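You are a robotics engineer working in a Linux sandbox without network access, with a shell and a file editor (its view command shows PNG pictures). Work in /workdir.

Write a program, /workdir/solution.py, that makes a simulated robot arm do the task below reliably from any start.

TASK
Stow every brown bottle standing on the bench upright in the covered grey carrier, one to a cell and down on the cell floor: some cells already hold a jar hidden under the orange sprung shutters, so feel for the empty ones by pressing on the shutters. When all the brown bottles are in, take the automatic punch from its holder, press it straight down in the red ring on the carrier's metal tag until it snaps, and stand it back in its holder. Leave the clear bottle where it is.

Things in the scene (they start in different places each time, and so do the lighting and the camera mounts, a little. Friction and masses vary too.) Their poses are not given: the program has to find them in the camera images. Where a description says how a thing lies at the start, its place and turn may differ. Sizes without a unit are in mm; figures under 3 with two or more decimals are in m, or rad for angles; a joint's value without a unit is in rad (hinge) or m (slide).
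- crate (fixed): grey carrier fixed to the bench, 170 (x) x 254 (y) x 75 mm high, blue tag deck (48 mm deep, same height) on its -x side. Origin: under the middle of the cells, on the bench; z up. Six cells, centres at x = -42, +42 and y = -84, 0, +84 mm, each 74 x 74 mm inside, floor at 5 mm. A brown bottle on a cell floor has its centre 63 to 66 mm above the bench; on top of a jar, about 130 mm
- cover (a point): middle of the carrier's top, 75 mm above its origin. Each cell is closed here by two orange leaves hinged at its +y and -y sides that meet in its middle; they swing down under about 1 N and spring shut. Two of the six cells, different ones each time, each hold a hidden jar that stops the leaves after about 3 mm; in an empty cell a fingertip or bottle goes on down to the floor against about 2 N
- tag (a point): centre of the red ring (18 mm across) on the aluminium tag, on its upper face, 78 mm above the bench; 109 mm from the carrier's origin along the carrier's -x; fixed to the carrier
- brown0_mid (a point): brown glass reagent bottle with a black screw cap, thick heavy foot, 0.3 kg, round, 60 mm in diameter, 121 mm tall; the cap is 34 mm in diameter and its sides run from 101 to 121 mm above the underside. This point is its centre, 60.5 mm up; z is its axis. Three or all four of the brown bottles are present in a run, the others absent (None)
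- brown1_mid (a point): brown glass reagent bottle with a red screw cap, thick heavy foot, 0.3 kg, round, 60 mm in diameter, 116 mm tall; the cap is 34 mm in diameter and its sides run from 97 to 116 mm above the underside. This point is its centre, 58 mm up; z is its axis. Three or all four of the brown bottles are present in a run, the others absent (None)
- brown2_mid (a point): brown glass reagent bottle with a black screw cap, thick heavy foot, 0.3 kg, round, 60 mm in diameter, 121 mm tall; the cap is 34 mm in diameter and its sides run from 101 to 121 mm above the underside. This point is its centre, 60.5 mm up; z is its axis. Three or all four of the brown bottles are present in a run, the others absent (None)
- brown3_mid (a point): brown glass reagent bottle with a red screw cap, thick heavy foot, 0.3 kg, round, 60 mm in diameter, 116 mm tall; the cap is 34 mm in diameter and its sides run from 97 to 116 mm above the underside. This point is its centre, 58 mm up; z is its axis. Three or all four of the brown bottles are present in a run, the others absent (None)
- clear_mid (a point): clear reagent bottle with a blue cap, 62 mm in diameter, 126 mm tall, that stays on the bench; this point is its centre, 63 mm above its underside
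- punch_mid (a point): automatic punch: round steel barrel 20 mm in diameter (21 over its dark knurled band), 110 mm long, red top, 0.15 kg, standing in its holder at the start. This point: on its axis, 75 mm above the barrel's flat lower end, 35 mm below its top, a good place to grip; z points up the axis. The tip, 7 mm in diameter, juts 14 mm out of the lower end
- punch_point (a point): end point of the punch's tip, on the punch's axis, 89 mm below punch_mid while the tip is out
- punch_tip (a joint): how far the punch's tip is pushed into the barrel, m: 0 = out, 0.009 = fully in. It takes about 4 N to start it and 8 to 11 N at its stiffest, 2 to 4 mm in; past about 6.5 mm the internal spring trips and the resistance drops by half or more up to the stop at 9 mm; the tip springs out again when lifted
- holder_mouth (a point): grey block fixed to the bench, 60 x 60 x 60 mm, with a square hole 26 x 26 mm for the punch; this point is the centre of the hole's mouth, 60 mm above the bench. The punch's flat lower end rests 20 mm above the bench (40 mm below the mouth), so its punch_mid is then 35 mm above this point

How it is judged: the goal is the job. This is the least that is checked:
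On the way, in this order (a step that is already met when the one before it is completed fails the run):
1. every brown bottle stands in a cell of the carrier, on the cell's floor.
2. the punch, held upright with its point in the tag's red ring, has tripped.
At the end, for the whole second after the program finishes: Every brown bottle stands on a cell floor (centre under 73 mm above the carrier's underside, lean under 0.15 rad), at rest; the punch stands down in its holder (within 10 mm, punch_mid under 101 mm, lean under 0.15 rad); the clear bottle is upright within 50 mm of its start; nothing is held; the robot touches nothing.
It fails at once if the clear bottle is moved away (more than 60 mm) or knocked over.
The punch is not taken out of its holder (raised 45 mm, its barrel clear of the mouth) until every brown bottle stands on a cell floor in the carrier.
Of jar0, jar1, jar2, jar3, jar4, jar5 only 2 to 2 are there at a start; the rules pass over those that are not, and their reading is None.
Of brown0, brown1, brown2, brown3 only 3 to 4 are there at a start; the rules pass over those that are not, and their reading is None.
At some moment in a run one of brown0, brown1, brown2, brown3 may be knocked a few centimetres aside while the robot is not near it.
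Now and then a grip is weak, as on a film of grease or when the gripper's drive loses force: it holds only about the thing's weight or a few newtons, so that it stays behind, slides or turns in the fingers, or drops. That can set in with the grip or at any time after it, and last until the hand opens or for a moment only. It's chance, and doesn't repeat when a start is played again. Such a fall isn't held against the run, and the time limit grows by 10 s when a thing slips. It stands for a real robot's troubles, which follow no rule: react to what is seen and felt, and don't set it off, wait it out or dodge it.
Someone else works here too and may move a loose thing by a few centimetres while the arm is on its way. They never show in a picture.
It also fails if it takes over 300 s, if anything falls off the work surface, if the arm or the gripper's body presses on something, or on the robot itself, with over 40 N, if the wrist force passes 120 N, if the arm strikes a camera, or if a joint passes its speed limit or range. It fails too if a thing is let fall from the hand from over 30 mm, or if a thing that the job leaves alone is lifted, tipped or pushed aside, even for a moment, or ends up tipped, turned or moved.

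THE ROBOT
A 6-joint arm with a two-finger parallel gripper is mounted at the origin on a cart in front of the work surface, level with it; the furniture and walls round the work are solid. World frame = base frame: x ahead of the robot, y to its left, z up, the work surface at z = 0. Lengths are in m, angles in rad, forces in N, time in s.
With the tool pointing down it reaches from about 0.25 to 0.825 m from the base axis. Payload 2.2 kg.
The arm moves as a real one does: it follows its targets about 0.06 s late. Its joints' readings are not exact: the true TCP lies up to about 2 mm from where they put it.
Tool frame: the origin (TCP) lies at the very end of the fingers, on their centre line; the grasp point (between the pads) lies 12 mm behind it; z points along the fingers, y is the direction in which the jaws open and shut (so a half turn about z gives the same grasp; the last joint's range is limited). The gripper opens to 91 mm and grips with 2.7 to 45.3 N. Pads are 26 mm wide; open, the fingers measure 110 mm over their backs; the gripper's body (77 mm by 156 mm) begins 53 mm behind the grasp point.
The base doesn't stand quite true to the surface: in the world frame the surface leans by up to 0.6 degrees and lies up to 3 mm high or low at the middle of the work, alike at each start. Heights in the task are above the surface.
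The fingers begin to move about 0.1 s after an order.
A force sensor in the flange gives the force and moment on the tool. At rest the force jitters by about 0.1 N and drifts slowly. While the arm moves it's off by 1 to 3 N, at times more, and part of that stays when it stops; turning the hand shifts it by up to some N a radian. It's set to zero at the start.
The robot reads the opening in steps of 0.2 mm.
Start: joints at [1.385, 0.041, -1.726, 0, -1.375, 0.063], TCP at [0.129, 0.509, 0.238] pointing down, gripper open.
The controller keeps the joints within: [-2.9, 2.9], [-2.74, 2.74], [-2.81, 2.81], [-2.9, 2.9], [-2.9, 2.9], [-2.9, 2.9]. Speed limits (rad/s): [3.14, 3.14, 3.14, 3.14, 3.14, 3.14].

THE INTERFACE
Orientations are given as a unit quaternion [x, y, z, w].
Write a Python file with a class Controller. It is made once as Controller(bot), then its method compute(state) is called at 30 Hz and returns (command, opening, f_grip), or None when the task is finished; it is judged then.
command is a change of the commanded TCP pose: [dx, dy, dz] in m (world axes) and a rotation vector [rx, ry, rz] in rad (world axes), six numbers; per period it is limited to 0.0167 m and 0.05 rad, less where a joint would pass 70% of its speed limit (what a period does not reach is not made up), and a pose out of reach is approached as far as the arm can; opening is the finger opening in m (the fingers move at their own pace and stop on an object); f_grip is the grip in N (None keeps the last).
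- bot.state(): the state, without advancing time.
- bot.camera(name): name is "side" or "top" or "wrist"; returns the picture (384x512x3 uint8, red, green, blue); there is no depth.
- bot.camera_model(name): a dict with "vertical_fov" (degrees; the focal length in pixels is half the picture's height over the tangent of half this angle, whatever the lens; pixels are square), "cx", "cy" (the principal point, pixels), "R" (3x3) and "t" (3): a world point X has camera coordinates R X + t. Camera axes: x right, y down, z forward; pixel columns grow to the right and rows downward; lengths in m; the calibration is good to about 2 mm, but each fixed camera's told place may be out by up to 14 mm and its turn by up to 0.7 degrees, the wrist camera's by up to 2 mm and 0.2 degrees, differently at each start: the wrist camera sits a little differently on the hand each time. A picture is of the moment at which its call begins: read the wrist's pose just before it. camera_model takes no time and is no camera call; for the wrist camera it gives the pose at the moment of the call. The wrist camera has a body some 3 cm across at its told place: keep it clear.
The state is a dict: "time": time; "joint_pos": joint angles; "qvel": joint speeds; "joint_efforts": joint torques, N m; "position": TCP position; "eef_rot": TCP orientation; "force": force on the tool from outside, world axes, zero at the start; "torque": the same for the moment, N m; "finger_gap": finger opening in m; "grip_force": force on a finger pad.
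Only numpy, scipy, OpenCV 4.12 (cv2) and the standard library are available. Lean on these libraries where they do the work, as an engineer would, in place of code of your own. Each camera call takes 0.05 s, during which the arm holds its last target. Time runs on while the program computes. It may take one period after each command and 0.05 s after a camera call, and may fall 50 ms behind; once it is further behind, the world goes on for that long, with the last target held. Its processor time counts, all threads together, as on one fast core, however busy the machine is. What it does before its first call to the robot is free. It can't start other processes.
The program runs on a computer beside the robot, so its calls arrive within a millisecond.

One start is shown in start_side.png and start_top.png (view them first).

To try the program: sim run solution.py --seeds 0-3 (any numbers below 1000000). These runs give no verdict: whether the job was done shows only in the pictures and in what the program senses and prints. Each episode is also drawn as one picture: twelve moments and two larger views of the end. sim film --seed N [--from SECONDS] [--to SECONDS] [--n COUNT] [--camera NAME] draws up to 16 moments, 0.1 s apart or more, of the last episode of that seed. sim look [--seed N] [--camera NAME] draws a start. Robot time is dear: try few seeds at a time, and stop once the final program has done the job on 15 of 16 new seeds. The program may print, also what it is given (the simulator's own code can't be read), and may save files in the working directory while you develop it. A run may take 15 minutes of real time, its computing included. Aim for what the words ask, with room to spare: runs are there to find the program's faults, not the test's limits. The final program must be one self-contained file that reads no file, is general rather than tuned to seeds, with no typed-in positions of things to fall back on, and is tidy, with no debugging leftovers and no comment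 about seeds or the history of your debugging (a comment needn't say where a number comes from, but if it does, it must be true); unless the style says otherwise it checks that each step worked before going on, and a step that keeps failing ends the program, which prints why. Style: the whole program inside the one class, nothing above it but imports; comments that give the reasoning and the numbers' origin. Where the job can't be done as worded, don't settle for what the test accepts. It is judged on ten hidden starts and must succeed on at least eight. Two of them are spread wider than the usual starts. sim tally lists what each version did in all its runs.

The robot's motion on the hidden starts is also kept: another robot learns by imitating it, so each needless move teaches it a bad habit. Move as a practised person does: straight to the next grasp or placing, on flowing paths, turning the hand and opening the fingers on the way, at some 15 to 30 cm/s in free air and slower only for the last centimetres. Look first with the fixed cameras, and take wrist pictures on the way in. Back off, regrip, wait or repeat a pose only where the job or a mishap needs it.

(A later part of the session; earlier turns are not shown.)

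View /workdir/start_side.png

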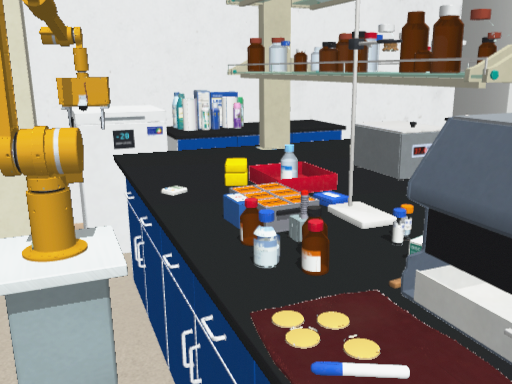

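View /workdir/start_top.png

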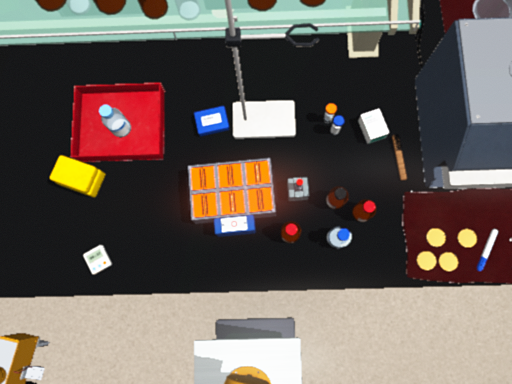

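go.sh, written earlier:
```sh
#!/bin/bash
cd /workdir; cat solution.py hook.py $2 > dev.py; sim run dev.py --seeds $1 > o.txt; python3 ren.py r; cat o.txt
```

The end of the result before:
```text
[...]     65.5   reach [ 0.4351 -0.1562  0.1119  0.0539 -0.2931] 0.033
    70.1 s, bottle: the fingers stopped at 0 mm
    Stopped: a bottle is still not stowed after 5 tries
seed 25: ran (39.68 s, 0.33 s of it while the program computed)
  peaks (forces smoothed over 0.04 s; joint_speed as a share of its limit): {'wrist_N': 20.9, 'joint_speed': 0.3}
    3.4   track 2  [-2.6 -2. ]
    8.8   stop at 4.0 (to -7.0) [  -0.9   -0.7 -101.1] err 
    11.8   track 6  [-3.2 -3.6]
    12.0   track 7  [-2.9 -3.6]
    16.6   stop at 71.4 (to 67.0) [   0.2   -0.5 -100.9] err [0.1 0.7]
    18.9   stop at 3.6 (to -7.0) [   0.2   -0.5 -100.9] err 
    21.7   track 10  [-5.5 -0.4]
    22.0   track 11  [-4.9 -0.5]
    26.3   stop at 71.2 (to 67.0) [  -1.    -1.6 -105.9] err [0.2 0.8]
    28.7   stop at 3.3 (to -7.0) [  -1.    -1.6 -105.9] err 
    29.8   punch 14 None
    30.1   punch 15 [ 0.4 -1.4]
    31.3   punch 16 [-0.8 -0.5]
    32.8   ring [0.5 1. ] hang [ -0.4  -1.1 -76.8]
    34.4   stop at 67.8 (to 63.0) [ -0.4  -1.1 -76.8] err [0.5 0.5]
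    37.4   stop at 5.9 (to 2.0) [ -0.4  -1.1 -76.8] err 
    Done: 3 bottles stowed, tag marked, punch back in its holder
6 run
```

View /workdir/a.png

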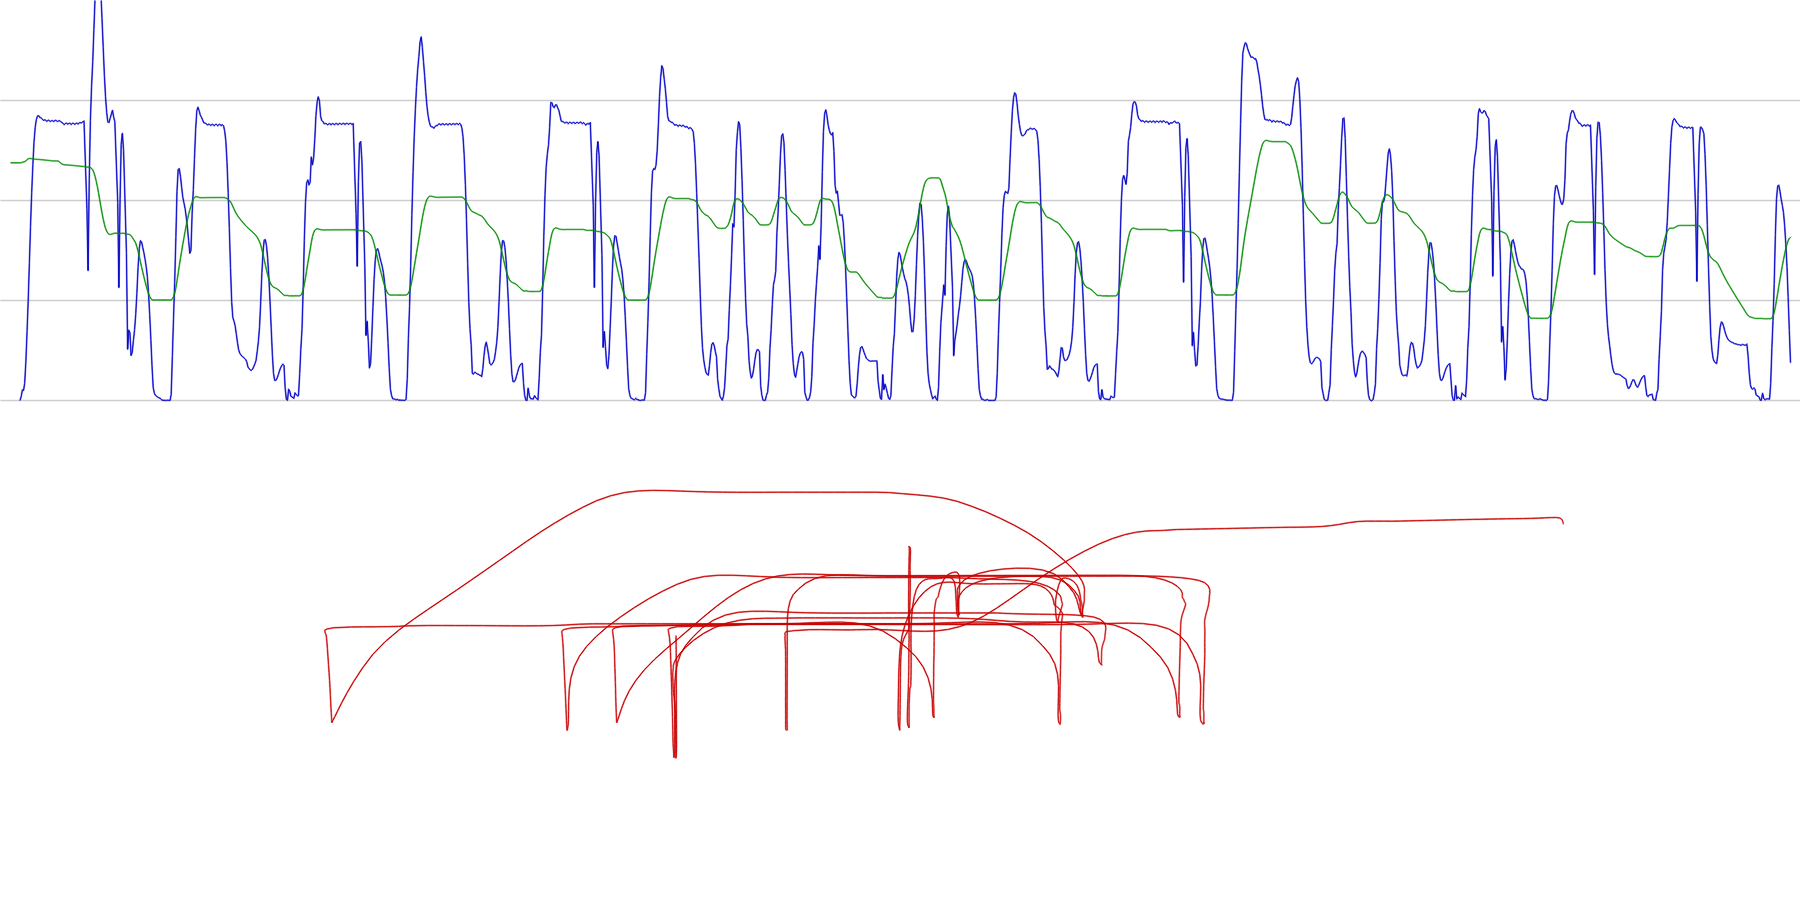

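```bash
cd /workdir && cat -n solution.py | sed -n 1,560p
```

```bash
cd /workdir && cat hook.py go.sh off.py vf.py sp.py lg.py; ls d | head -80
```

```text
     1	import itertools
     2	from types import SimpleNamespace
     3	
     4	import cv2
     5	import numpy as np
     6	from scipy.optimize import least_squares
     7	from scipy.spatial.transform import Rotation
     8	
     9	
    10	class Controller:
    11	    """Stows the brown bottles in the carrier, then marks its tag with the punch.
    12	
    13	    The top camera finds everything roughly and the wrist camera corrects it on the way in.
    14	    Each bottle is itself the feeler for the shutters: where a jar stops it, it moves one cell on.
    15	
    16	    The job is a generator that yields once per control period. It lays smooth strokes over one
    17	    another in `plan`, which is how moves blend and how a target is corrected without stopping.
    18	    A pose is (x, y, z, yaw, tilt); tilt is about the jaw axis, which always stays level.
    19	    """
    20	
    21	    class Mishap(Exception):
    22	        """A step went wrong in a way that another try can mend."""
    23	
    24	    RATE = 30
    25	    TRIES = 5
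    26	
    27	    # Sizes from the task description; heights are above the bench.
    28	    COVER, FLOOR, TAG_HEIGHT, TAG = 0.075, 0.005, 0.078, (-0.109, 0.0)
    29	    RED_HEIGHT, BLACK_HEIGHT, TALLEST_BOTTLE = 0.116, 0.121, 0.126
    30	    HOLDER_HEIGHT, PUNCH_SEAT, PUNCH_LENGTH, PUNCH_MID = 0.060, 0.006, 0.124, 0.089  # from its point
    31	    # The row farthest from the bottles comes first, so that no bottle is carried over a stowed
    32	    # one; the order snakes, so that the next cell to try is a neighbour.
    33	    CELLS = ((-0.042, 0.084), (0.042, 0.084), (0.042, 0.0), (-0.042, 0.0), (-0.042, -0.084), (0.042, -0.084))
    34	
    35	    # The cap's sides are 19 to 20 mm tall. Fingers that reach all the way down them wedge on the
    36	    # bottle's shoulder and can pop off, so they stop 15 mm below the top.
    37	    CAP_DEPTH = 0.015
    38	    CAP_WIDTH, BODY_WIDTH, PUNCH_WIDTH = 0.033, 0.059, 0.020  # less the pads' give
    39	    PLAY = 0.021  # the jaws open this much wider than what they are to grip
    40	    GRIP = 42.0
    41	    SPEED, LIFT_SPEED, TURN_SPEED = 0.28, 0.20, 0.7
    42	    HOVER = 0.165  # fingertips 35 mm over the punch, the tallest thing
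    43	    LOOKOUT = 0.28  # clears a bottle standing on the carrier and shows some 0.3 m of bench
    44	    # Upward force beyond the empty hand's that means "stopped". The shutters' 2 N is less than
    45	    # a bottle's weight, and the sensor is off by up to 3 N in motion.
    46	    CONTACT = 6.0
    47	
    48	    # Maps of the bench cover the arm's reach, 0.25 to 0.82 m ahead and 0.6 m to each side.
    49	    MAP_CORNER, MAP_SIZE, MAP_STEP = np.array([0.25, -0.6]), (190, 400), 0.003
    50	    UP = np.array([0.0, 0.0, 1.0])
    51	    # Yaw 0: jaws along x, wrist camera on the +y side. From there it looks toward the bottles as
    52	    # the hand leaves the carrier, and it stays away from the things at the back of the bench.
    53	    DOWN = Rotation.from_matrix([[0, 1, 0], [1, 0, 0], [0, 0, -1]])
    54	    # Each joint's axis and the link after it, fitted to logged joint angles and TCP poses.
    55	    CHAIN = (((0, 0, 1), (0, 0.0109, 0.2488)), ((0, 1, 0), (0, 0, 0.3915)), ((0, -1, 0), (0, 0, 0.5179)),
    56	             ((0, 0, 1), (0, -0.0437, 0)), ((0, -1, 0), (0, 0, 0.3006)), ((0, 0, 1), (0, 0, 0)))
    57	
    58	    def __init__(self, bot):
    59	        cv2.setNumThreads(1)
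    60	        self.bot = bot
    61	        self.state = bot.state()
    62	        self.rotation = Rotation.from_quat(self.state["eef_rot"])
    63	        jaw = self.rotation.apply([0, 1, 0])
    64	        self.pose = np.r_[self.state["position"], np.arctan2(jaw[1], jaw[0]), 0.0]  # as commanded
    65	        self.plan = np.zeros((0, 5))  # the coming periods' changes of pose
    66	        self.width, self.shut = self.CAP_WIDTH, False  # what the jaws are set for
    67	        self.zero = 0.0  # vertical force reading with the hand empty
    68	        self.held = None  # the thing in the hand
    69	        self.hang = np.zeros(3)  # from the TCP to the held thing's lower end
    70	        self.bench = 0.0  # height of the bench
    71	        self.shift = np.zeros(2)  # error of the top camera
    72	        self.carrier = None  # x, y, z, yaw
    73	        self.cells = ["unknown"] * len(self.CELLS)
    74	        self.bottles = []  # brown bottles still to stow
    75	        self.others = []  # blue caps: the clear bottle is one of them
    76	        self.punch = self.holder = None
    77	        self.bare = False  # map of where the bench has been seen bare
    78	        self.job = self._job()
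    79	
    80	    def compute(self, state):
    81	        self.state = state
    82	        try:
    83	            if self.held and state["finger_gap"] < self.width - 0.007:
    84	                self.job.throw(self.Mishap("it slipped out of the fingers"))
    85	            else:
    86	                next(self.job)
    87	        except StopIteration:
    88	            return None
    89	        except RuntimeError as reason:
    90	            print("Stopped:", reason)
    91	            return None
    92	        step = self.plan[:1].sum(axis=0)
    93	        self.plan = self.plan[1:]
    94	        self.pose = self.pose + step
    95	        before, self.rotation = self.rotation, self._orientation(self.pose)
    96	        command = np.r_[step[:3], (self.rotation * before.inv()).as_rotvec()]
    97	        return command, 0.0 if self.shut else self.width + self.PLAY, self.GRIP
    98	
    99	    # ------------------------------------------------------------------ the job
   100	
   101	    def _job(self):
   102	        view = self._view("top")
   103	        self.carrier = self._find_carrier(view)
   104	        self.punch = self._find_punch(view)
   105	        self.holder = self.punch.foot[:2].copy()
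   106	        self._survey(view)
   107	        yield from self._pass_carrier()
   108	        while self.bottles:
   109	            yield from self._stow(min(self.bottles, key=lambda b: np.linalg.norm(b.foot - self.carrier[:3])))
   110	            # With the hand at the carrier the top camera sees what has been moved meanwhile.
   111	            self._survey(self._view("top"))
   112	        if self.cells.count("bottle") < 3:
   113	            raise RuntimeError("fewer than three brown bottles were found")
   114	        yield from self._mark_tag()
   115	        print("Done:", self.cells.count("bottle"), "bottles stowed, tag marked, punch back in its holder")
   116	
   117	    def _pass_carrier(self):
   118	        """Swing past the carrier on the way to the first bottle and measure it from above."""
   119	        self._move(np.r_[self.carrier[:2] - [0.05, 0], 0.23, 0, 0], self.SPEED, ramp=0.5)
   120	        for left in (16, 0, 0):
   121	            yield from self._run(left)
   122	            pose = self._measure_carrier(self._view("wrist"))
   123	            if pose is not None:
   124	                break
   125	        else:
   126	            raise RuntimeError("the wrist camera does not find the carrier")
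   127	        # The top camera's error is nearly the same all over the bench.
   128	        error = pose[:3] - self.carrier[:3]
   129	        self.carrier, self.bench, self.shift = pose, pose[2], error[:2]
   130	        self.holder += self.shift
   131	        for thing in self.bottles + self.others + [self.punch]:
   132	            thing.foot = thing.foot + error
   133	
   134	    def _stow(self, bottle):
   135	        for _ in range(self.TRIES):
   136	            try:
   137	                if bottle.fallen and not (yield from self._recover(bottle, self._bottle_pose)):
   138	                    break
   139	                if not self.held:
   140	                    yield from self._pick_bottle(bottle)
   141	                yield from self._place(bottle)
   142	                break
   143	            except self.Mishap as mishap:
   144	                yield from self._let_go(bottle, mishap)
   145	        else:
   146	            raise RuntimeError(f"a bottle is still not stowed after {self.TRIES} tries")
   147	        self.bottles = [b for b in self.bottles if b is not bottle]
   148	
   149	    def _pick_bottle(self, bottle):
   150	        yield from self._home_in(bottle, self._track_bottle)
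   151	        yield from self._grasp(bottle, bottle.foot[2] + bottle.height - self.CAP_DEPTH, self._track_bottle)
   152	
   153	    def _place(self, bottle):
   154	        """Press the bottle on one cell's shutters after another until it goes through."""
   155	        foot = self.pose[:3] + self.hang
   156	        cell = int(np.argmin([np.linalg.norm(foot[:2] - self._on_carrier(c)) for c in self.CELLS]))
   157	        # A dropped bottle may have found a cell by itself and need only be seated.
   158	        if np.linalg.norm(foot[:2] - self._on_carrier(self.CELLS[cell])) < 0.015 and foot[2] < self.bench + 0.06:
   159	            if (yield from self._seat(cell)):
   160	                return
   161	        while "unknown" in self.cells and self.cells.count("jar") <= 2:
   162	            cell = self.cells.index("unknown")
   163	            xy = self._on_carrier(self.CELLS[cell])
   164	            self._carry(xy, self.COVER + 0.012, 0.03)
   165	            yield from self._run(12)
   166	            # A jar stops the leaves after 3 mm, or 5 mm later if the cap slides up a weak grip.
   167	            stopped = (yield from self._run(5, self.CONTACT)) or (yield from self._press(self.COVER - 0.008, 0.035, xy))
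   168	            if not stopped and (yield from self._seat(cell)):
   169	                return
   170	            self.cells[cell] = "jar"
   171	        # There are only two jars, so a bottle askew in the fingers has been catching on the walls.
   172	        self.cells = [state if state == "bottle" else "unknown" for state in self.cells]
   173	        yield from self._set_down(bottle, self._free_spots(self.pose[:2], 0.065)[0])
   174	        raise self.Mishap("more cells felt blocked than there are jars")
   175	
   176	    def _seat(self, cell):
   177	        """Lower the bottle to the cell's floor and let go; False if it does not get there."""
   178	        self._lower(self.FLOOR + 0.014, 0.14)
   179	        stopped = (yield from self._run(5, self.CONTACT)) or (yield from self._press(self.FLOOR - 0.012, 0.035))
   180	        # It meets the floor early by as much as the cap has slid down the fingers.
   181	        if self._foot_height() > self.FLOOR + self.CAP_DEPTH + 0.003:
   182	            return False
   183	        if not stopped and self.state["force"][2] - self.zero < -2.0:
   184	            raise RuntimeError("the bottle still hangs in the fingers where the cell's floor should be")
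   185	        yield from self._release()
   186	        self.cells[cell] = "bottle"
   187	        return True
   188	
   189	    def _mark_tag(self):
   190	        punch, marked = self.punch, False
   191	        for _ in range(self.TRIES):
   192	            try:
   193	                if punch.fallen:
   194	                    yield from self._recover(punch, self._punch_pose)
   195	                    if marked:
   196	                        return (yield from self._run())
   197	                yield from self._home_in(punch, self._track_punch)
   198	                if marked:  # it slid from the fingers into the holder and has been seen there
   199	                    return (yield from self._run())
   200	                if not punch.touched:
   201	                    self.holder = punch.foot[:2].copy()
   202	                # The grasp point, 12 mm behind the TCP, goes to punch_mid.
   203	                yield from self._grasp(punch, punch.foot[2] + self.PUNCH_MID - 0.012, self._track_punch)
   204	                marked = yield from self._strike()
   205	                yield from self._holster()
   206	                if marked:
   207	                    self._move(np.r_[self.pose[:2], self.bench + self.HOVER], self.LIFT_SPEED)
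   208	                    return (yield from self._run())
   209	                print("The punch did not trip; taking a fresh grip")
   210	            except self.Mishap as mishap:
   211	                yield from self._let_go(punch, mishap)
   212	        raise RuntimeError(f"the punching is still not done after {self.TRIES} tries")
   213	
   214	    def _strike(self):
   215	        """Press the punch in the ring down to its stop; True if it tripped."""
   216	        ring = self._on_carrier(self.TAG)
   217	        view = yield from self._carry_punch(ring, self.TAG_HEIGHT + 0.010)
   218	        ring = self._track_ring(view, ring)
   219	        self._move(np.r_[ring - self.hang[:2]], 0.05, ramp=0.2)
   220	        yield from self._run(5)
   221	        # The spring gives 11 N at most, so 15 N is the stop at 9 mm. The barrel's depth, with any
   222	        # slide in the fingers taken off, confirms that it went past the trip at 6.5 mm.
   223	        stopped = yield from self._press(self.TAG_HEIGHT - 0.015, 0.02, ring, 15.0)
   224	        self._track_slide(self._view("wrist"))
   225	        return stopped and self._foot_height() < self.TAG_HEIGHT - 0.0065
   226	
   227	    def _holster(self):
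   228	        """Stand the punch in its holder, feeling round for the hole if it catches."""
   229	        yield from self._carry_punch(self.holder, self.HOLDER_HEIGHT + 0.010)
   230	        yield from self._run(5)
   231	        # The barrel has 3 mm of play on each side.
   232	        rings = [r * np.array([np.cos(a), np.sin(a)]) for r, n in ((0, 1), (0.003, 6), (0.006, 10))
   233	                 for a in np.arange(n) * 2 * np.pi / n]
   234	        for offset in rings:
   235	            xy = self.holder + offset
   236	            self._move(xy - self.hang[:2], 0.05, ramp=0.2)
   237	            if not (yield from self._press(self.PUNCH_SEAT + 0.011, 0.055, xy)):
   238	                yield from self._press(self.PUNCH_SEAT - 0.004, 0.018)
   239	            self._track_slide(self._view("wrist"))
   240	            if self._foot_height() < self.PUNCH_SEAT + 0.005:
   241	                self.punch.foot, self.punch.fallen = np.r_[xy, self.bench + self.PUNCH_SEAT], False
   242	                return (yield from self._release())
   243	            self._lower(self._foot_height() + 0.008, 0.05)
   244	            yield from self._run()
   245	        raise RuntimeError("the punch does not go down into its holder")
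   246	
   247	    def _carry_punch(self, xy, height):
   248	        """Carry the punch's point to just above a place. Returns a view from the way in.
   249	
   250	        The punch can slide far down a weak grip and still be held, so its hang is measured
   251	        again whenever the pads' force dips, and once more before arriving."""
   252	        for _ in range(2 * self.TRIES):
< truncated lines 253-318 >
... thing.foot - self.state["position"], True
   319	
   320	    def _release(self):
   321	        self.held, self.shut = None, False
   322	        for _ in range(self.RATE):
   323	            yield
   324	            if self.state["finger_gap"] > self.width + 0.004:
   325	                return
   326	        raise RuntimeError("the fingers do not open")
   327	
   328	    def _foot_height(self):
   329	        return self.state["position"][2] + self.hang[2] - self.bench
   330	
   331	    # ------------------------------------------------------------------ after a mishap
   332	
   333	    def _let_go(self, thing, mishap):
   334	        """Stop, open the hand and note where to look for the thing."""
   335	        print(f"{self.state['time']:.1f} s, {thing.name}: {mishap}")
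   336	        if self.held:
   337	            foot = self.state["position"] + self.hang
   338	            if thing is self.punch:
   339	                thing.fallen |= np.linalg.norm(foot[:2] - self.holder) > 0.015
   340	            else:
   341	                # From a few centimetres over the bare bench the heavy foot lands upright.
   342	                thing.fallen |= self._foot_height() > 0.06 or self._skyline(foot[None, :2], 0.03)[0] > 0
   343	            if thing.fallen or thing is not self.punch:
   344	                thing.foot[:2] = foot[:2]
   345	        self.held, self.shut = None, False
   346	        yield from self._brake()
   347	        if thing.fallen:
   348	            yield from self._withdraw()
   349	
   350	    def _withdraw(self):
   351	        """Back out along the fingers, then rise and turn the hand to its usual attitude."""
   352	        self._move(self._backed_off(self._goal()), 0.12)
   353	        yield from self._run(6)
   354	        self._move(np.r_[self._goal()[:2], max(self._goal()[2], self.bench + 0.22)], self.LIFT_SPEED)
   355	        yield from self._run(8)
   356	        self._move(np.r_[self._goal()[:3], 0, 0], self.SPEED)
   357	        yield from self._run(6)
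   358	
   359	    def _search(self, thing, estimate):
   360	        """Find a fallen thing's pose from wrist views to either side of it."""
   361	        def look(xy):
   362	            radius = np.linalg.norm(xy)
   363	            self._route(np.r_[xy * np.clip(radius, 0.3, 0.75) / radius, self.bench + self.LOOKOUT, 0, 0], 0.0, 0.04)
   364	            yield from self._run()
   365	            return self._hide_known(self._view("wrist"), thing)
   366	
   367	        xy = thing.foot[:2]
   368	        for _ in range(3):
   369	            xy = self._stray(thing, (yield from look(xy - [0, 0.03])))
   370	            if xy is None:  # it has rolled away: clear the top camera's view of the bench
   371	                yield from look(self.carrier[:2] + [-0.25, 0.3])
   372	                xy = self._stray(thing, self._hide_known(self._view("top"), thing))
   373	                if xy is None:
   374	                    return False
   375	            views = []
   376	            for side in (-0.07, 0.07):
   377	                views.append((yield from look(xy + [side, -0.02])))
   378	            pose = estimate(views, thing)
   379	            if pose is not None:
   380	                thing.foot, thing.axis = pose
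   381	                return True
   382	        return False
   383	
   384	    def _recover(self, thing, estimate):
   385	        """Get a fallen thing upright: a bottle on the bench or in the hand, the punch in its holder.
   386	
   387	        False only for a bottle that was never there, the top camera having been mistaken."""
   388	        for _ in range(2):
   389	            if not (yield from self._search(thing, estimate)):
   390	                if thing.touched or thing is self.punch:
   391	                    raise RuntimeError(f"the {thing.name} is nowhere to be seen")
   392	                return False
   393	            if thing is not self.punch and thing.axis[2] > np.cos(0.1):
   394	                # So small a lean is the fit's error, which is least half way up.
   395	                thing.foot, thing.axis = thing.foot + 0.06 * (thing.axis - self.UP), self.UP
   396	                if self._skyline(thing.foot[None, :2], 0.0)[0]:  # on or in the carrier
   397	                    yield from self._reach_for(thing, np.r_[thing.foot + (thing.height - self.CAP_DEPTH) * self.UP, 0, 0], thing.width)
   398	                else:
   399	                    thing.foot[2] = self.bench
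   400	                thing.fallen = False
   401	                return True
   402	            for grasp, tilt, joints in self._grasps(thing, thing.width, self._righting_grips(thing)):
   403	                path = self._righting_path(thing, grasp, tilt, joints)
   404	                if path:
   405	                    yield from self._right(thing, grasp, path)
   406	                    return True
   407	            yield from self._shift_clear(thing)
   408	        raise RuntimeError(f"the fallen {thing.name} cannot be stood up")
   409	
   410	    def _reach_for(self, thing, grasp, width):
   411	        self.width, ready = width, self._backed_off(grasp)
   412	        self._move(np.r_[ready[:2], self.pose[2], ready[3:]], self.SPEED)
   413	        yield from self._run(10)
   414	        self._move(ready, 0.15)
   415	        if (yield from self._run(4, np.inf)):
   416	            raise self.Mishap("the hand ran into something")
   417	        self._move(grasp, 0.06)
   418	        yield from self._close(thing)
   419	
   420	    def _right(self, thing, grasp, path):
   421	        yield from self._reach_for(thing, grasp, thing.width)
   422	        # Along its own axis a leaning bottle comes out from under the shutters without a catch.
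   423	        self._move(self.pose[:3] + 0.03 * (thing.axis[2] * thing.axis + self.UP), 0.08)
   424	        if (yield from self._run(4, np.inf)):
   425	            raise self.Mishap("it is stuck")
   426	        self.hang = self._turned_hang(thing, grasp, path[-1])
   427	        for pose in path[:-1]:
   428	            self._move(pose, 0.2)
   429	            yield from self._run(8)
   430	        if thing is self.punch:
   431	            self._lower(self.HOLDER_HEIGHT + 0.02, self.LIFT_SPEED, 0.35)
   432	            yield from self._weigh(1.5)
   433	            yield from self._holster()
   434	            yield from self._withdraw()
   435	        else:
   436	            yield from self._set_down(thing, path[-1][:2] + self.hang[:2])
   437	
   438	    def _shift_clear(self, thing):
   439	        """Lay a thing that is too hemmed in for righting in the open, held wherever it can be."""
   440	        if thing is self.punch:
   441	            width, weight, grips = self.PUNCH_WIDTH, 1.5, itertools.product((0, -0.3, -0.55, -0.8, 0.3), (0.07, 0.05, 0.03))
   442	        else:  # tilted more, the gripper's body would meet the bottle
   443	            width, weight, grips = self.BODY_WIDTH, 3.0, itertools.product((0, -0.3, 0.3), (0.045, 0.02))
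   444	        lying = abs(thing.axis[2]) < 0.25
   445	        for grasp, _, joints in self._grasps(thing, width, list(grips) * int(lying)):
   446	            middle = thing.foot[:2] + 0.06 * thing.axis[:2]
   447	            for spot in self._free_spots(middle, 0.11):
   448	                there = np.r_[grasp[:2] + spot - middle, self.bench + 0.18, grasp[3:]]
   449	                path = [np.r_[grasp[:2], there[2:]], there]
   450	                if self._follow(joints, grasp, *path) is not None:
   451	                    yield from self._reach_for(thing, grasp, width)
   452	                    self.hang[2] -= width / 2
   453	                    for pose in path:
   454	                        self._move(pose, 0.2)
   455	                        yield from self._run(6)
   456	                    yield from self._set_down(thing, there[:2] + self.hang[:2], weight)
   457	                    thing.foot[:2], thing.fallen = spot, True
   458	                    return
   459	        raise RuntimeError(f"the hand cannot get at the fallen {thing.name}")
   460	
   461	    def _set_down(self, thing, xy, weight=3.0):
   462	        self._carry(xy, 0.025, 0.04)
   463	        yield from self._weigh(weight)
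   464	        yield from self._press(-0.012, 0.04)
   465	        thing.foot, thing.fallen = np.r_[xy, self.bench], False
   466	        yield from self._release()
   467	        yield from self._withdraw()
   468	
   469	    def _weigh(self, weight):
   470	        """Turning the hand shifts the force reading: zero it anew, the thing's weight allowed for."""
   471	        yield from self._run()
   472	        for _ in range(4):
   473	            yield
   474	        self.zero = self.state["force"][2] + weight
   475	
   476	    def _righting_grips(self, thing):
   477	        """Ways to hold a leaning thing for righting it, best first: (hand's lean, height along it).
   478	
   479	        At best the hand takes up half the lean before gripping and half after, so that it never
   480	        has to lie flat."""
   481	        lean = np.arccos(np.clip(thing.axis[2], -1, 1))
   482	        for share in (0.5, 0.7, 0.35, 0.2, 0.1, 0.0):
   483	            if thing is self.punch:
   484	                yield from ((share * lean, along) for along in (self.PUNCH_MID, 0.112))
   485	            else:
   486	                # The pads (26 mm wide) end 12 mm beyond the grasp point; slanted, a corner leads.
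   487	                slant = (1 - share) * lean
   488	                yield share * lean, thing.height - self.CAP_DEPTH + 0.012 * np.cos(slant) + 0.013 * np.sin(slant)
   489	
   490	    def _grasps(self, thing, width, grips):
   491	        """Those grips for which the hand has room and the arm can get there.
   492	
   493	        Yields (pose, the tilt at which the thing would then be upright, joint angles)."""
   494	        lean, heading = np.arccos(np.clip(thing.axis[2], -1, 1)), np.arctan2(thing.axis[0], -thing.axis[1])
   495	        half_turns = sorted((-2, -1, 0, 1), key=lambda turns: abs(heading + turns * np.pi))
   496	        # Gripping a little off centre keeps a finger off a wall alongside.
   497	        for aside, (tilt, along), turns in itertools.product((0, -0.006, 0.006), grips, half_turns):
   498	            sign = -1 if turns % 2 else 1
   499	            grasp = np.r_[thing.foot + along * thing.axis, heading + turns * np.pi, sign * tilt]
   500	            axis_height = grasp[2]
   501	            grasp[:3] += self._orientation(grasp).apply([0, aside, 0.012])
   502	            if thing is self.punch and lean > 1.3:  # keep the pads' lower corner off what it lies on
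   503	                grasp[2] = max(grasp[2], axis_height - 0.0075 + 0.013 * abs(np.sin(tilt)))
   504	            if self._has_room(grasp, width) and self._has_room(self._backed_off(grasp), width):
   505	                joints = self._follow(self.state["joint_pos"], self.pose, self._backed_off(grasp), grasp)
   506	                if joints is not None:
   507	                    yield grasp, sign * (tilt - lean), joints
   508	
   509	    def _righting_path(self, thing, grasp, upright_tilt, joints):
   510	        """Poses from the grasp to the nearest place where the thing can stand with room for the hand."""
   511	        # Past 1.27 rad the wrist comes too low. A bottle rocks back from the rest, if it is small.
   512	        tilt = np.clip(upright_tilt, -1.27, 1.27)
   513	        if abs(upright_tilt - tilt) > (0.0 if thing is self.punch else 0.31):
   514	            return None
   515	        places = [np.r_[self.holder, self.bench + self.PUNCH_SEAT]]
   516	        if thing is not self.punch:
   517	            places = [np.r_[xy, self.bench] for xy in self._free_spots(grasp[:2], 0.065)]
   518	        high = self.bench + 0.26  # the thing hangs clear of everything
   519	        for place, yaw in itertools.product(places, sorted(np.arange(-5, 2) * np.pi / 4, key=lambda yaw: abs(yaw - grasp[3]))):
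   520	            landing = np.r_[place, yaw, tilt]
   521	            landing[:3] -= self._turned_hang(thing, grasp, landing)
   522	            if not self._has_room(landing, thing.width):
   523	                continue
   524	            above = np.r_[landing[:2], high, yaw, tilt]
   525	            # Right it on the way up, or, where that would straighten the wrist, turn the hand first.
   526	            for path in ([np.r_[grasp[:2], high, grasp[3], tilt], above, landing],
   527	                         [np.r_[grasp[:2], high, grasp[3:]], np.r_[above[:4], grasp[4]], above, landing]):
   528	                if self._follow(joints, grasp, *path) is not None:
   529	                    return path
   530	        return None
   531	
   532	    def _free_spots(self, xy, room):
   533	        """Up to 20 bare places in easy reach, the nearest first, with `room` to the known things."""
   534	        bare = self.MAP_STEP * cv2.distanceTransform(self.bare.astype(np.uint8), cv2.DIST_L2, 3) > 0.065
   535	        spots = self.MAP_CORNER + 7 * self.MAP_STEP * np.argwhere(bare[::7, ::7])[:, ::-1]
   536	        spots = spots[(np.abs(np.linalg.norm(spots, axis=1) - 0.55) < 0.15) & (self._skyline(spots, room) == 0)]
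   537	        if not len(spots):
   538	            raise RuntimeError("there is no room on the bench to set a thing down")
   539	        return spots[np.argsort(np.linalg.norm(spots - xy, axis=1))][:60:3]
   540	
   541	    def _backed_off(self, pose):
   542	        return np.r_[pose[:3] - self._orientation(pose).apply([0, 0, 0.06]), pose[3:]]
   543	
   544	    def _turned_hang(self, thing, grasp, pose):
   545	        """From the TCP to the thing's lower end once the hand has turned from the grasp to the pose."""
   546	        # The jaws have centred it between them.
   547	        return self._orientation(pose).apply(self._orientation(grasp).inv().apply(thing.foot - grasp[:3]) * [1, 0, 1])
   548	
   549	    def _has_room(self, pose, width):
   550	        """Whether points on the open hand stay out of all known things at this pose."""
   551	        half = (width + self.PLAY) / 2
   552	        fingers = [(x, side * (half + y), -z) for x in (-0.013, 0.013) for side in (-1, 1)
   553	                   for y, z in ((0.006, 0.0), (0.01, 0.025), (0.016, 0.05))]
   554	        body = list(itertools.product((-0.039, 0, 0.039), np.linspace(-0.078, 0.078, 7), (-0.062, -0.085, -0.11, -0.135)))
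   555	        camera = list(itertools.product((0.06, 0.1), (0.005, 0.045), (-0.13, -0.17)))
   556	        wrist = list(itertools.product((-0.05, 0.05), (-0.05, 0, 0.05), (-0.19, -0.24, -0.29, -0.34)))
   557	        # The wider margin makes up for the wider spacing of the points.
   558	        for part, margin in ((fingers, 0.003), (body + camera + wrist, 0.012)):
   559	            points = pose[:3] + self._orientation(pose).apply(part)
   560	            if np.any(points[:, 2] < self.bench + self._skyline(points[:, :2], margin)):
```

```text


import pickle as _pk, time as _tm, traceback as _tb
np.set_printoptions(suppress=True, precision=4, linewidth=200)
_Base = Controller
class _Bot:
    def __init__(s, bot, pics): s.b=bot; s.pics=pics
    def state(s): return s.b.state()
    def camera_model(s, n): s.m=s.b.camera_model(n); return s.m
    def camera(s, n):
        st=s.b.state(); im=s.b.camera(n); s.pics.append((n,s.m,st,im)); return im
class Controller(_Base):
    def __init__(s, bot):
        s._pics=[]; s._log=[]; s._fits=[]
        s._id=int(abs(bot.camera_model('top')['t'][0])*1e8)%100000
        super().__init__(_Bot(bot,s._pics))
    def _p(s,*a): print('%.1f'%s.state['time'],*a)
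    def _track_bottle(s,v,b):
        o=b.foot[:2].copy(); r=super()._track_bottle(v,b)
        if r is None or np.linalg.norm(r-o)>.003: s._p('  track',len(s._pics)-1,'held' if s.held else '',None if r is None else ((r-o)*1000).round(1))
        return r
    def _track_punch(s,v,b):
        o=b.foot[:2].copy(); r=super()._track_punch(v,b); s._p('  punch',len(s._pics)-1,None if r is None else ((r-o)*1000).round(1)); return r
    def _track_slide(s,v):
        r=super()._track_slide(v)
        if abs(r)>.0015: s._p('  slide',round(r*1000))
        return r
    def _track_ring(s,v,e):
        r=super()._track_ring(v,e); s._p('  ring',((r-e)*1000).round(1),'hang',(s.hang*1000).round(1)); return r
    def _press(s,h,*a,**k):
        r=yield from super()._press(h,*a,**k)
        if r: s._p('  stop at %.1f (to %.1f)'%(s._foot_height()*1000,h*1000),(s.hang*1000).round(1),'err',((s.state['position'][:2]+s.hang[:2]-a[1])*1000).round(1) if len(a)>1 else '')
        return r
    def _bottle_pose(s,v,b):
        r=super()._bottle_pose(v,b); s._p('  pose',len(s._pics)-1,r); s._fits.append((len(s._pics)-1,r,b.height,list(s.cells),[x.foot.copy() for x in s.bottles if x is not b])); return r
    def _punch_pose(s,v,b):
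        r=super()._punch_pose(v,b); s._p('  ppose',len(s._pics)-1,r); s._fits.append((len(s._pics)-1,r,b.height,list(s.cells),[])); return r
    def _reach_for(s,t,g,w):
        s._p('  reach',g,w); yield from super()._reach_for(t,g,w)
    def _tamper(s,out): return out
    def compute(s, st):
        t=_tm.process_time(); p=s.pose[:3].copy()
        try: out=super().compute(st)
        except Exception: print(_tb.format_exc()); out=None
        s._log.append(dict(st,cmd=p,open=0 if s.shut else s.width+s.PLAY,cpu=_tm.process_time()-t,zero=s.zero))
        if out is None:
            _pk.dump((s._log,s._pics),open('/workdir/d/e%d.pkl'%s._id,'wb')); _pk.dump(s._fits,open('/workdir/d/f%d.pkl'%s._id,'wb')); print('id',s._id, s.cells)
            return None
        return s._tamper(out)
#!/bin/bash
cd /workdir; cat solution.py hook.py $2 > dev.py; sim run dev.py --seeds $1 > o.txt; python3 ren.py r; cat o.txt
from u import *
import time, importlib, solution
np.set_printoptions(suppress=True, precision=4, linewidth=220)
class Bot:
    def __init__(s,st): s.st=st
    def state(s): return s.st
    def camera_model(s,n): return s.m
    def camera(s,n): return s.im
def mk(st): return solution.Controller(Bot(st))
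def view(c,n,m,st,im): c.bot.m=m; c.bot.im=im; c.bot.st=st; return c._view(n)
def boot(pics):
    c=mk(pics[0][2]); v=view(c,*pics[0]); c.carrier=c._find_carrier(v); c.punch=c._find_punch(v); c.holder=c.punch.foot[:2].copy(); c._survey(v)
    pose=c._measure_carrier(view(c,*pics[1])); e=pose[:3]-c.carrier[:3]
    c.carrier,c.bench,c.shift=pose,pose[2],e[:2]; c.holder+=e[:2]
    for t in c.bottles+c.others+[c.punch]: t.foot=t.foot+e
    return c
if __name__=='__main__':
  for i in range(12):
    d=load(i); c=mk(d['st']); t=time.time(); v=view(c,'top',d['top_m'],d['st'],d['top']); c.carrier=c._find_carrier(v); t1=time.time(); c.punch=c._find_punch(v); c.holder=c.punch.foot[:2].copy(); c._survey(v); sp=c._free_spots(np.zeros(2),.11)
    print(i,c.carrier,c.punch.foot,[b.height for b in c.bottles],len(c.others),len(sp),round(t1-t,3),round(time.time()-t1,3))
from off import *
import sys
ims=[]
for s in sys.argv[1:]:
    log,pics=pickle.load(open(f'd/r{s}.pkl','rb')); c=boot(pics)
    for i,r,h,cells,feet in pickle.load(open(f'd/fit{s}.pkl','rb')):
        o=[]
        for k in (i-1,i):
            v=view(c,*pics[k]); im=pics[k][3][:,:,::-1].copy()
            if r is not None:
                ols=c._bottle_outlines(v,*r,h) if h<.123 else [c._outline(v,*r,((.01,.014),(.01,.124)))]
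                for ol in ols: cv2.polylines(im,[np.int32(ol*16)],True,(0,255,0),1,16,4)
            cv2.putText(im,f'{s} {k}',(5,375),0,.5,(255,255,255)); o.append(im)
        ims.append(np.hstack(o))
if len(ims)%2: ims.append(ims[0]*0)
a=np.vstack([np.hstack(ims[i:i+2]) for i in range(0,len(ims),2)])
cv2.imwrite('a.png',cv2.resize(a,None,fx=.75,fy=.75,interpolation=cv2.INTER_AREA))
import sys,pickle,numpy as np,cv2
log,_=pickle.load(open(f'd/r{sys.argv[1]}.pkl','rb'))
t=np.array([l['time'] for l in log]);P=np.array([l['position'] for l in log]); v=np.linalg.norm(np.diff(P,axis=0),axis=1)/np.diff(t)
im=np.full((900,1800,3),255,'u1')
def pl(x,y,c): cv2.polylines(im,[np.int32(np.c_[x,y]*16)],False,c,1,16,4)
X=t/t[-1]*1780+10
for s in (0,.1,.2,.3): pl([0,1800],[400-s*1000]*2,(200,200,200))
pl(X[1:],400-v*1000,(200,0,0)); pl(X,400-P[:,2]*1000,(0,140,0))
pl(50+(P[:,1]+.5)*1500,880-P[:,2]*1500,(0,0,200)); cv2.imwrite('a.png',im)
import sys,pickle,numpy as np
np.set_printoptions(suppress=True,precision=1,linewidth=200)
log,pics=pickle.load(open(f'd/r{sys.argv[1]}.pkl','rb'))
a,b=float(sys.argv[2]),float(sys.argv[3]); k=int(sys.argv[4]) if len(sys.argv)>4 else 1
for l in [l for l in log if a<=l['time']<=b][::k]: print('%.2f'%l['time'],l['position']*1000,(l['position']-l['cmd'])*1000,'F',l['force'],'gap %.1f gf %.1f op %.0f'%(l['finger_gap']*1000,l['grip_force'],l['open']*1000))
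drop1.pkl
drop2.pkl
drop3.pkl
drop6.pkl
fit0.pkl
fit1.pkl
fit2.pkl
fit20.pkl
fit21.pkl
fit22.pkl
fit23.pkl
fit24.pkl
fit25.pkl
fit3.pkl
fit5.pkl
p0.pkl
p10.pkl
r0.pkl
r1.pkl
r2.pkl
r20.pkl
r21.pkl
r22.pkl
r23.pkl
r24.pkl
r25.pkl
r3.pkl
r4.pkl
r5.pkl
r6.pkl
r7.pkl
r8.pkl
r9.pkl
s0.pkl
s1.pkl
s10.pkl
s11.pkl
s2.pkl
s3.pkl
s4.pkl
s5.pkl
s6.pkl
s7.pkl
s8.pkl
s9.pkl
```

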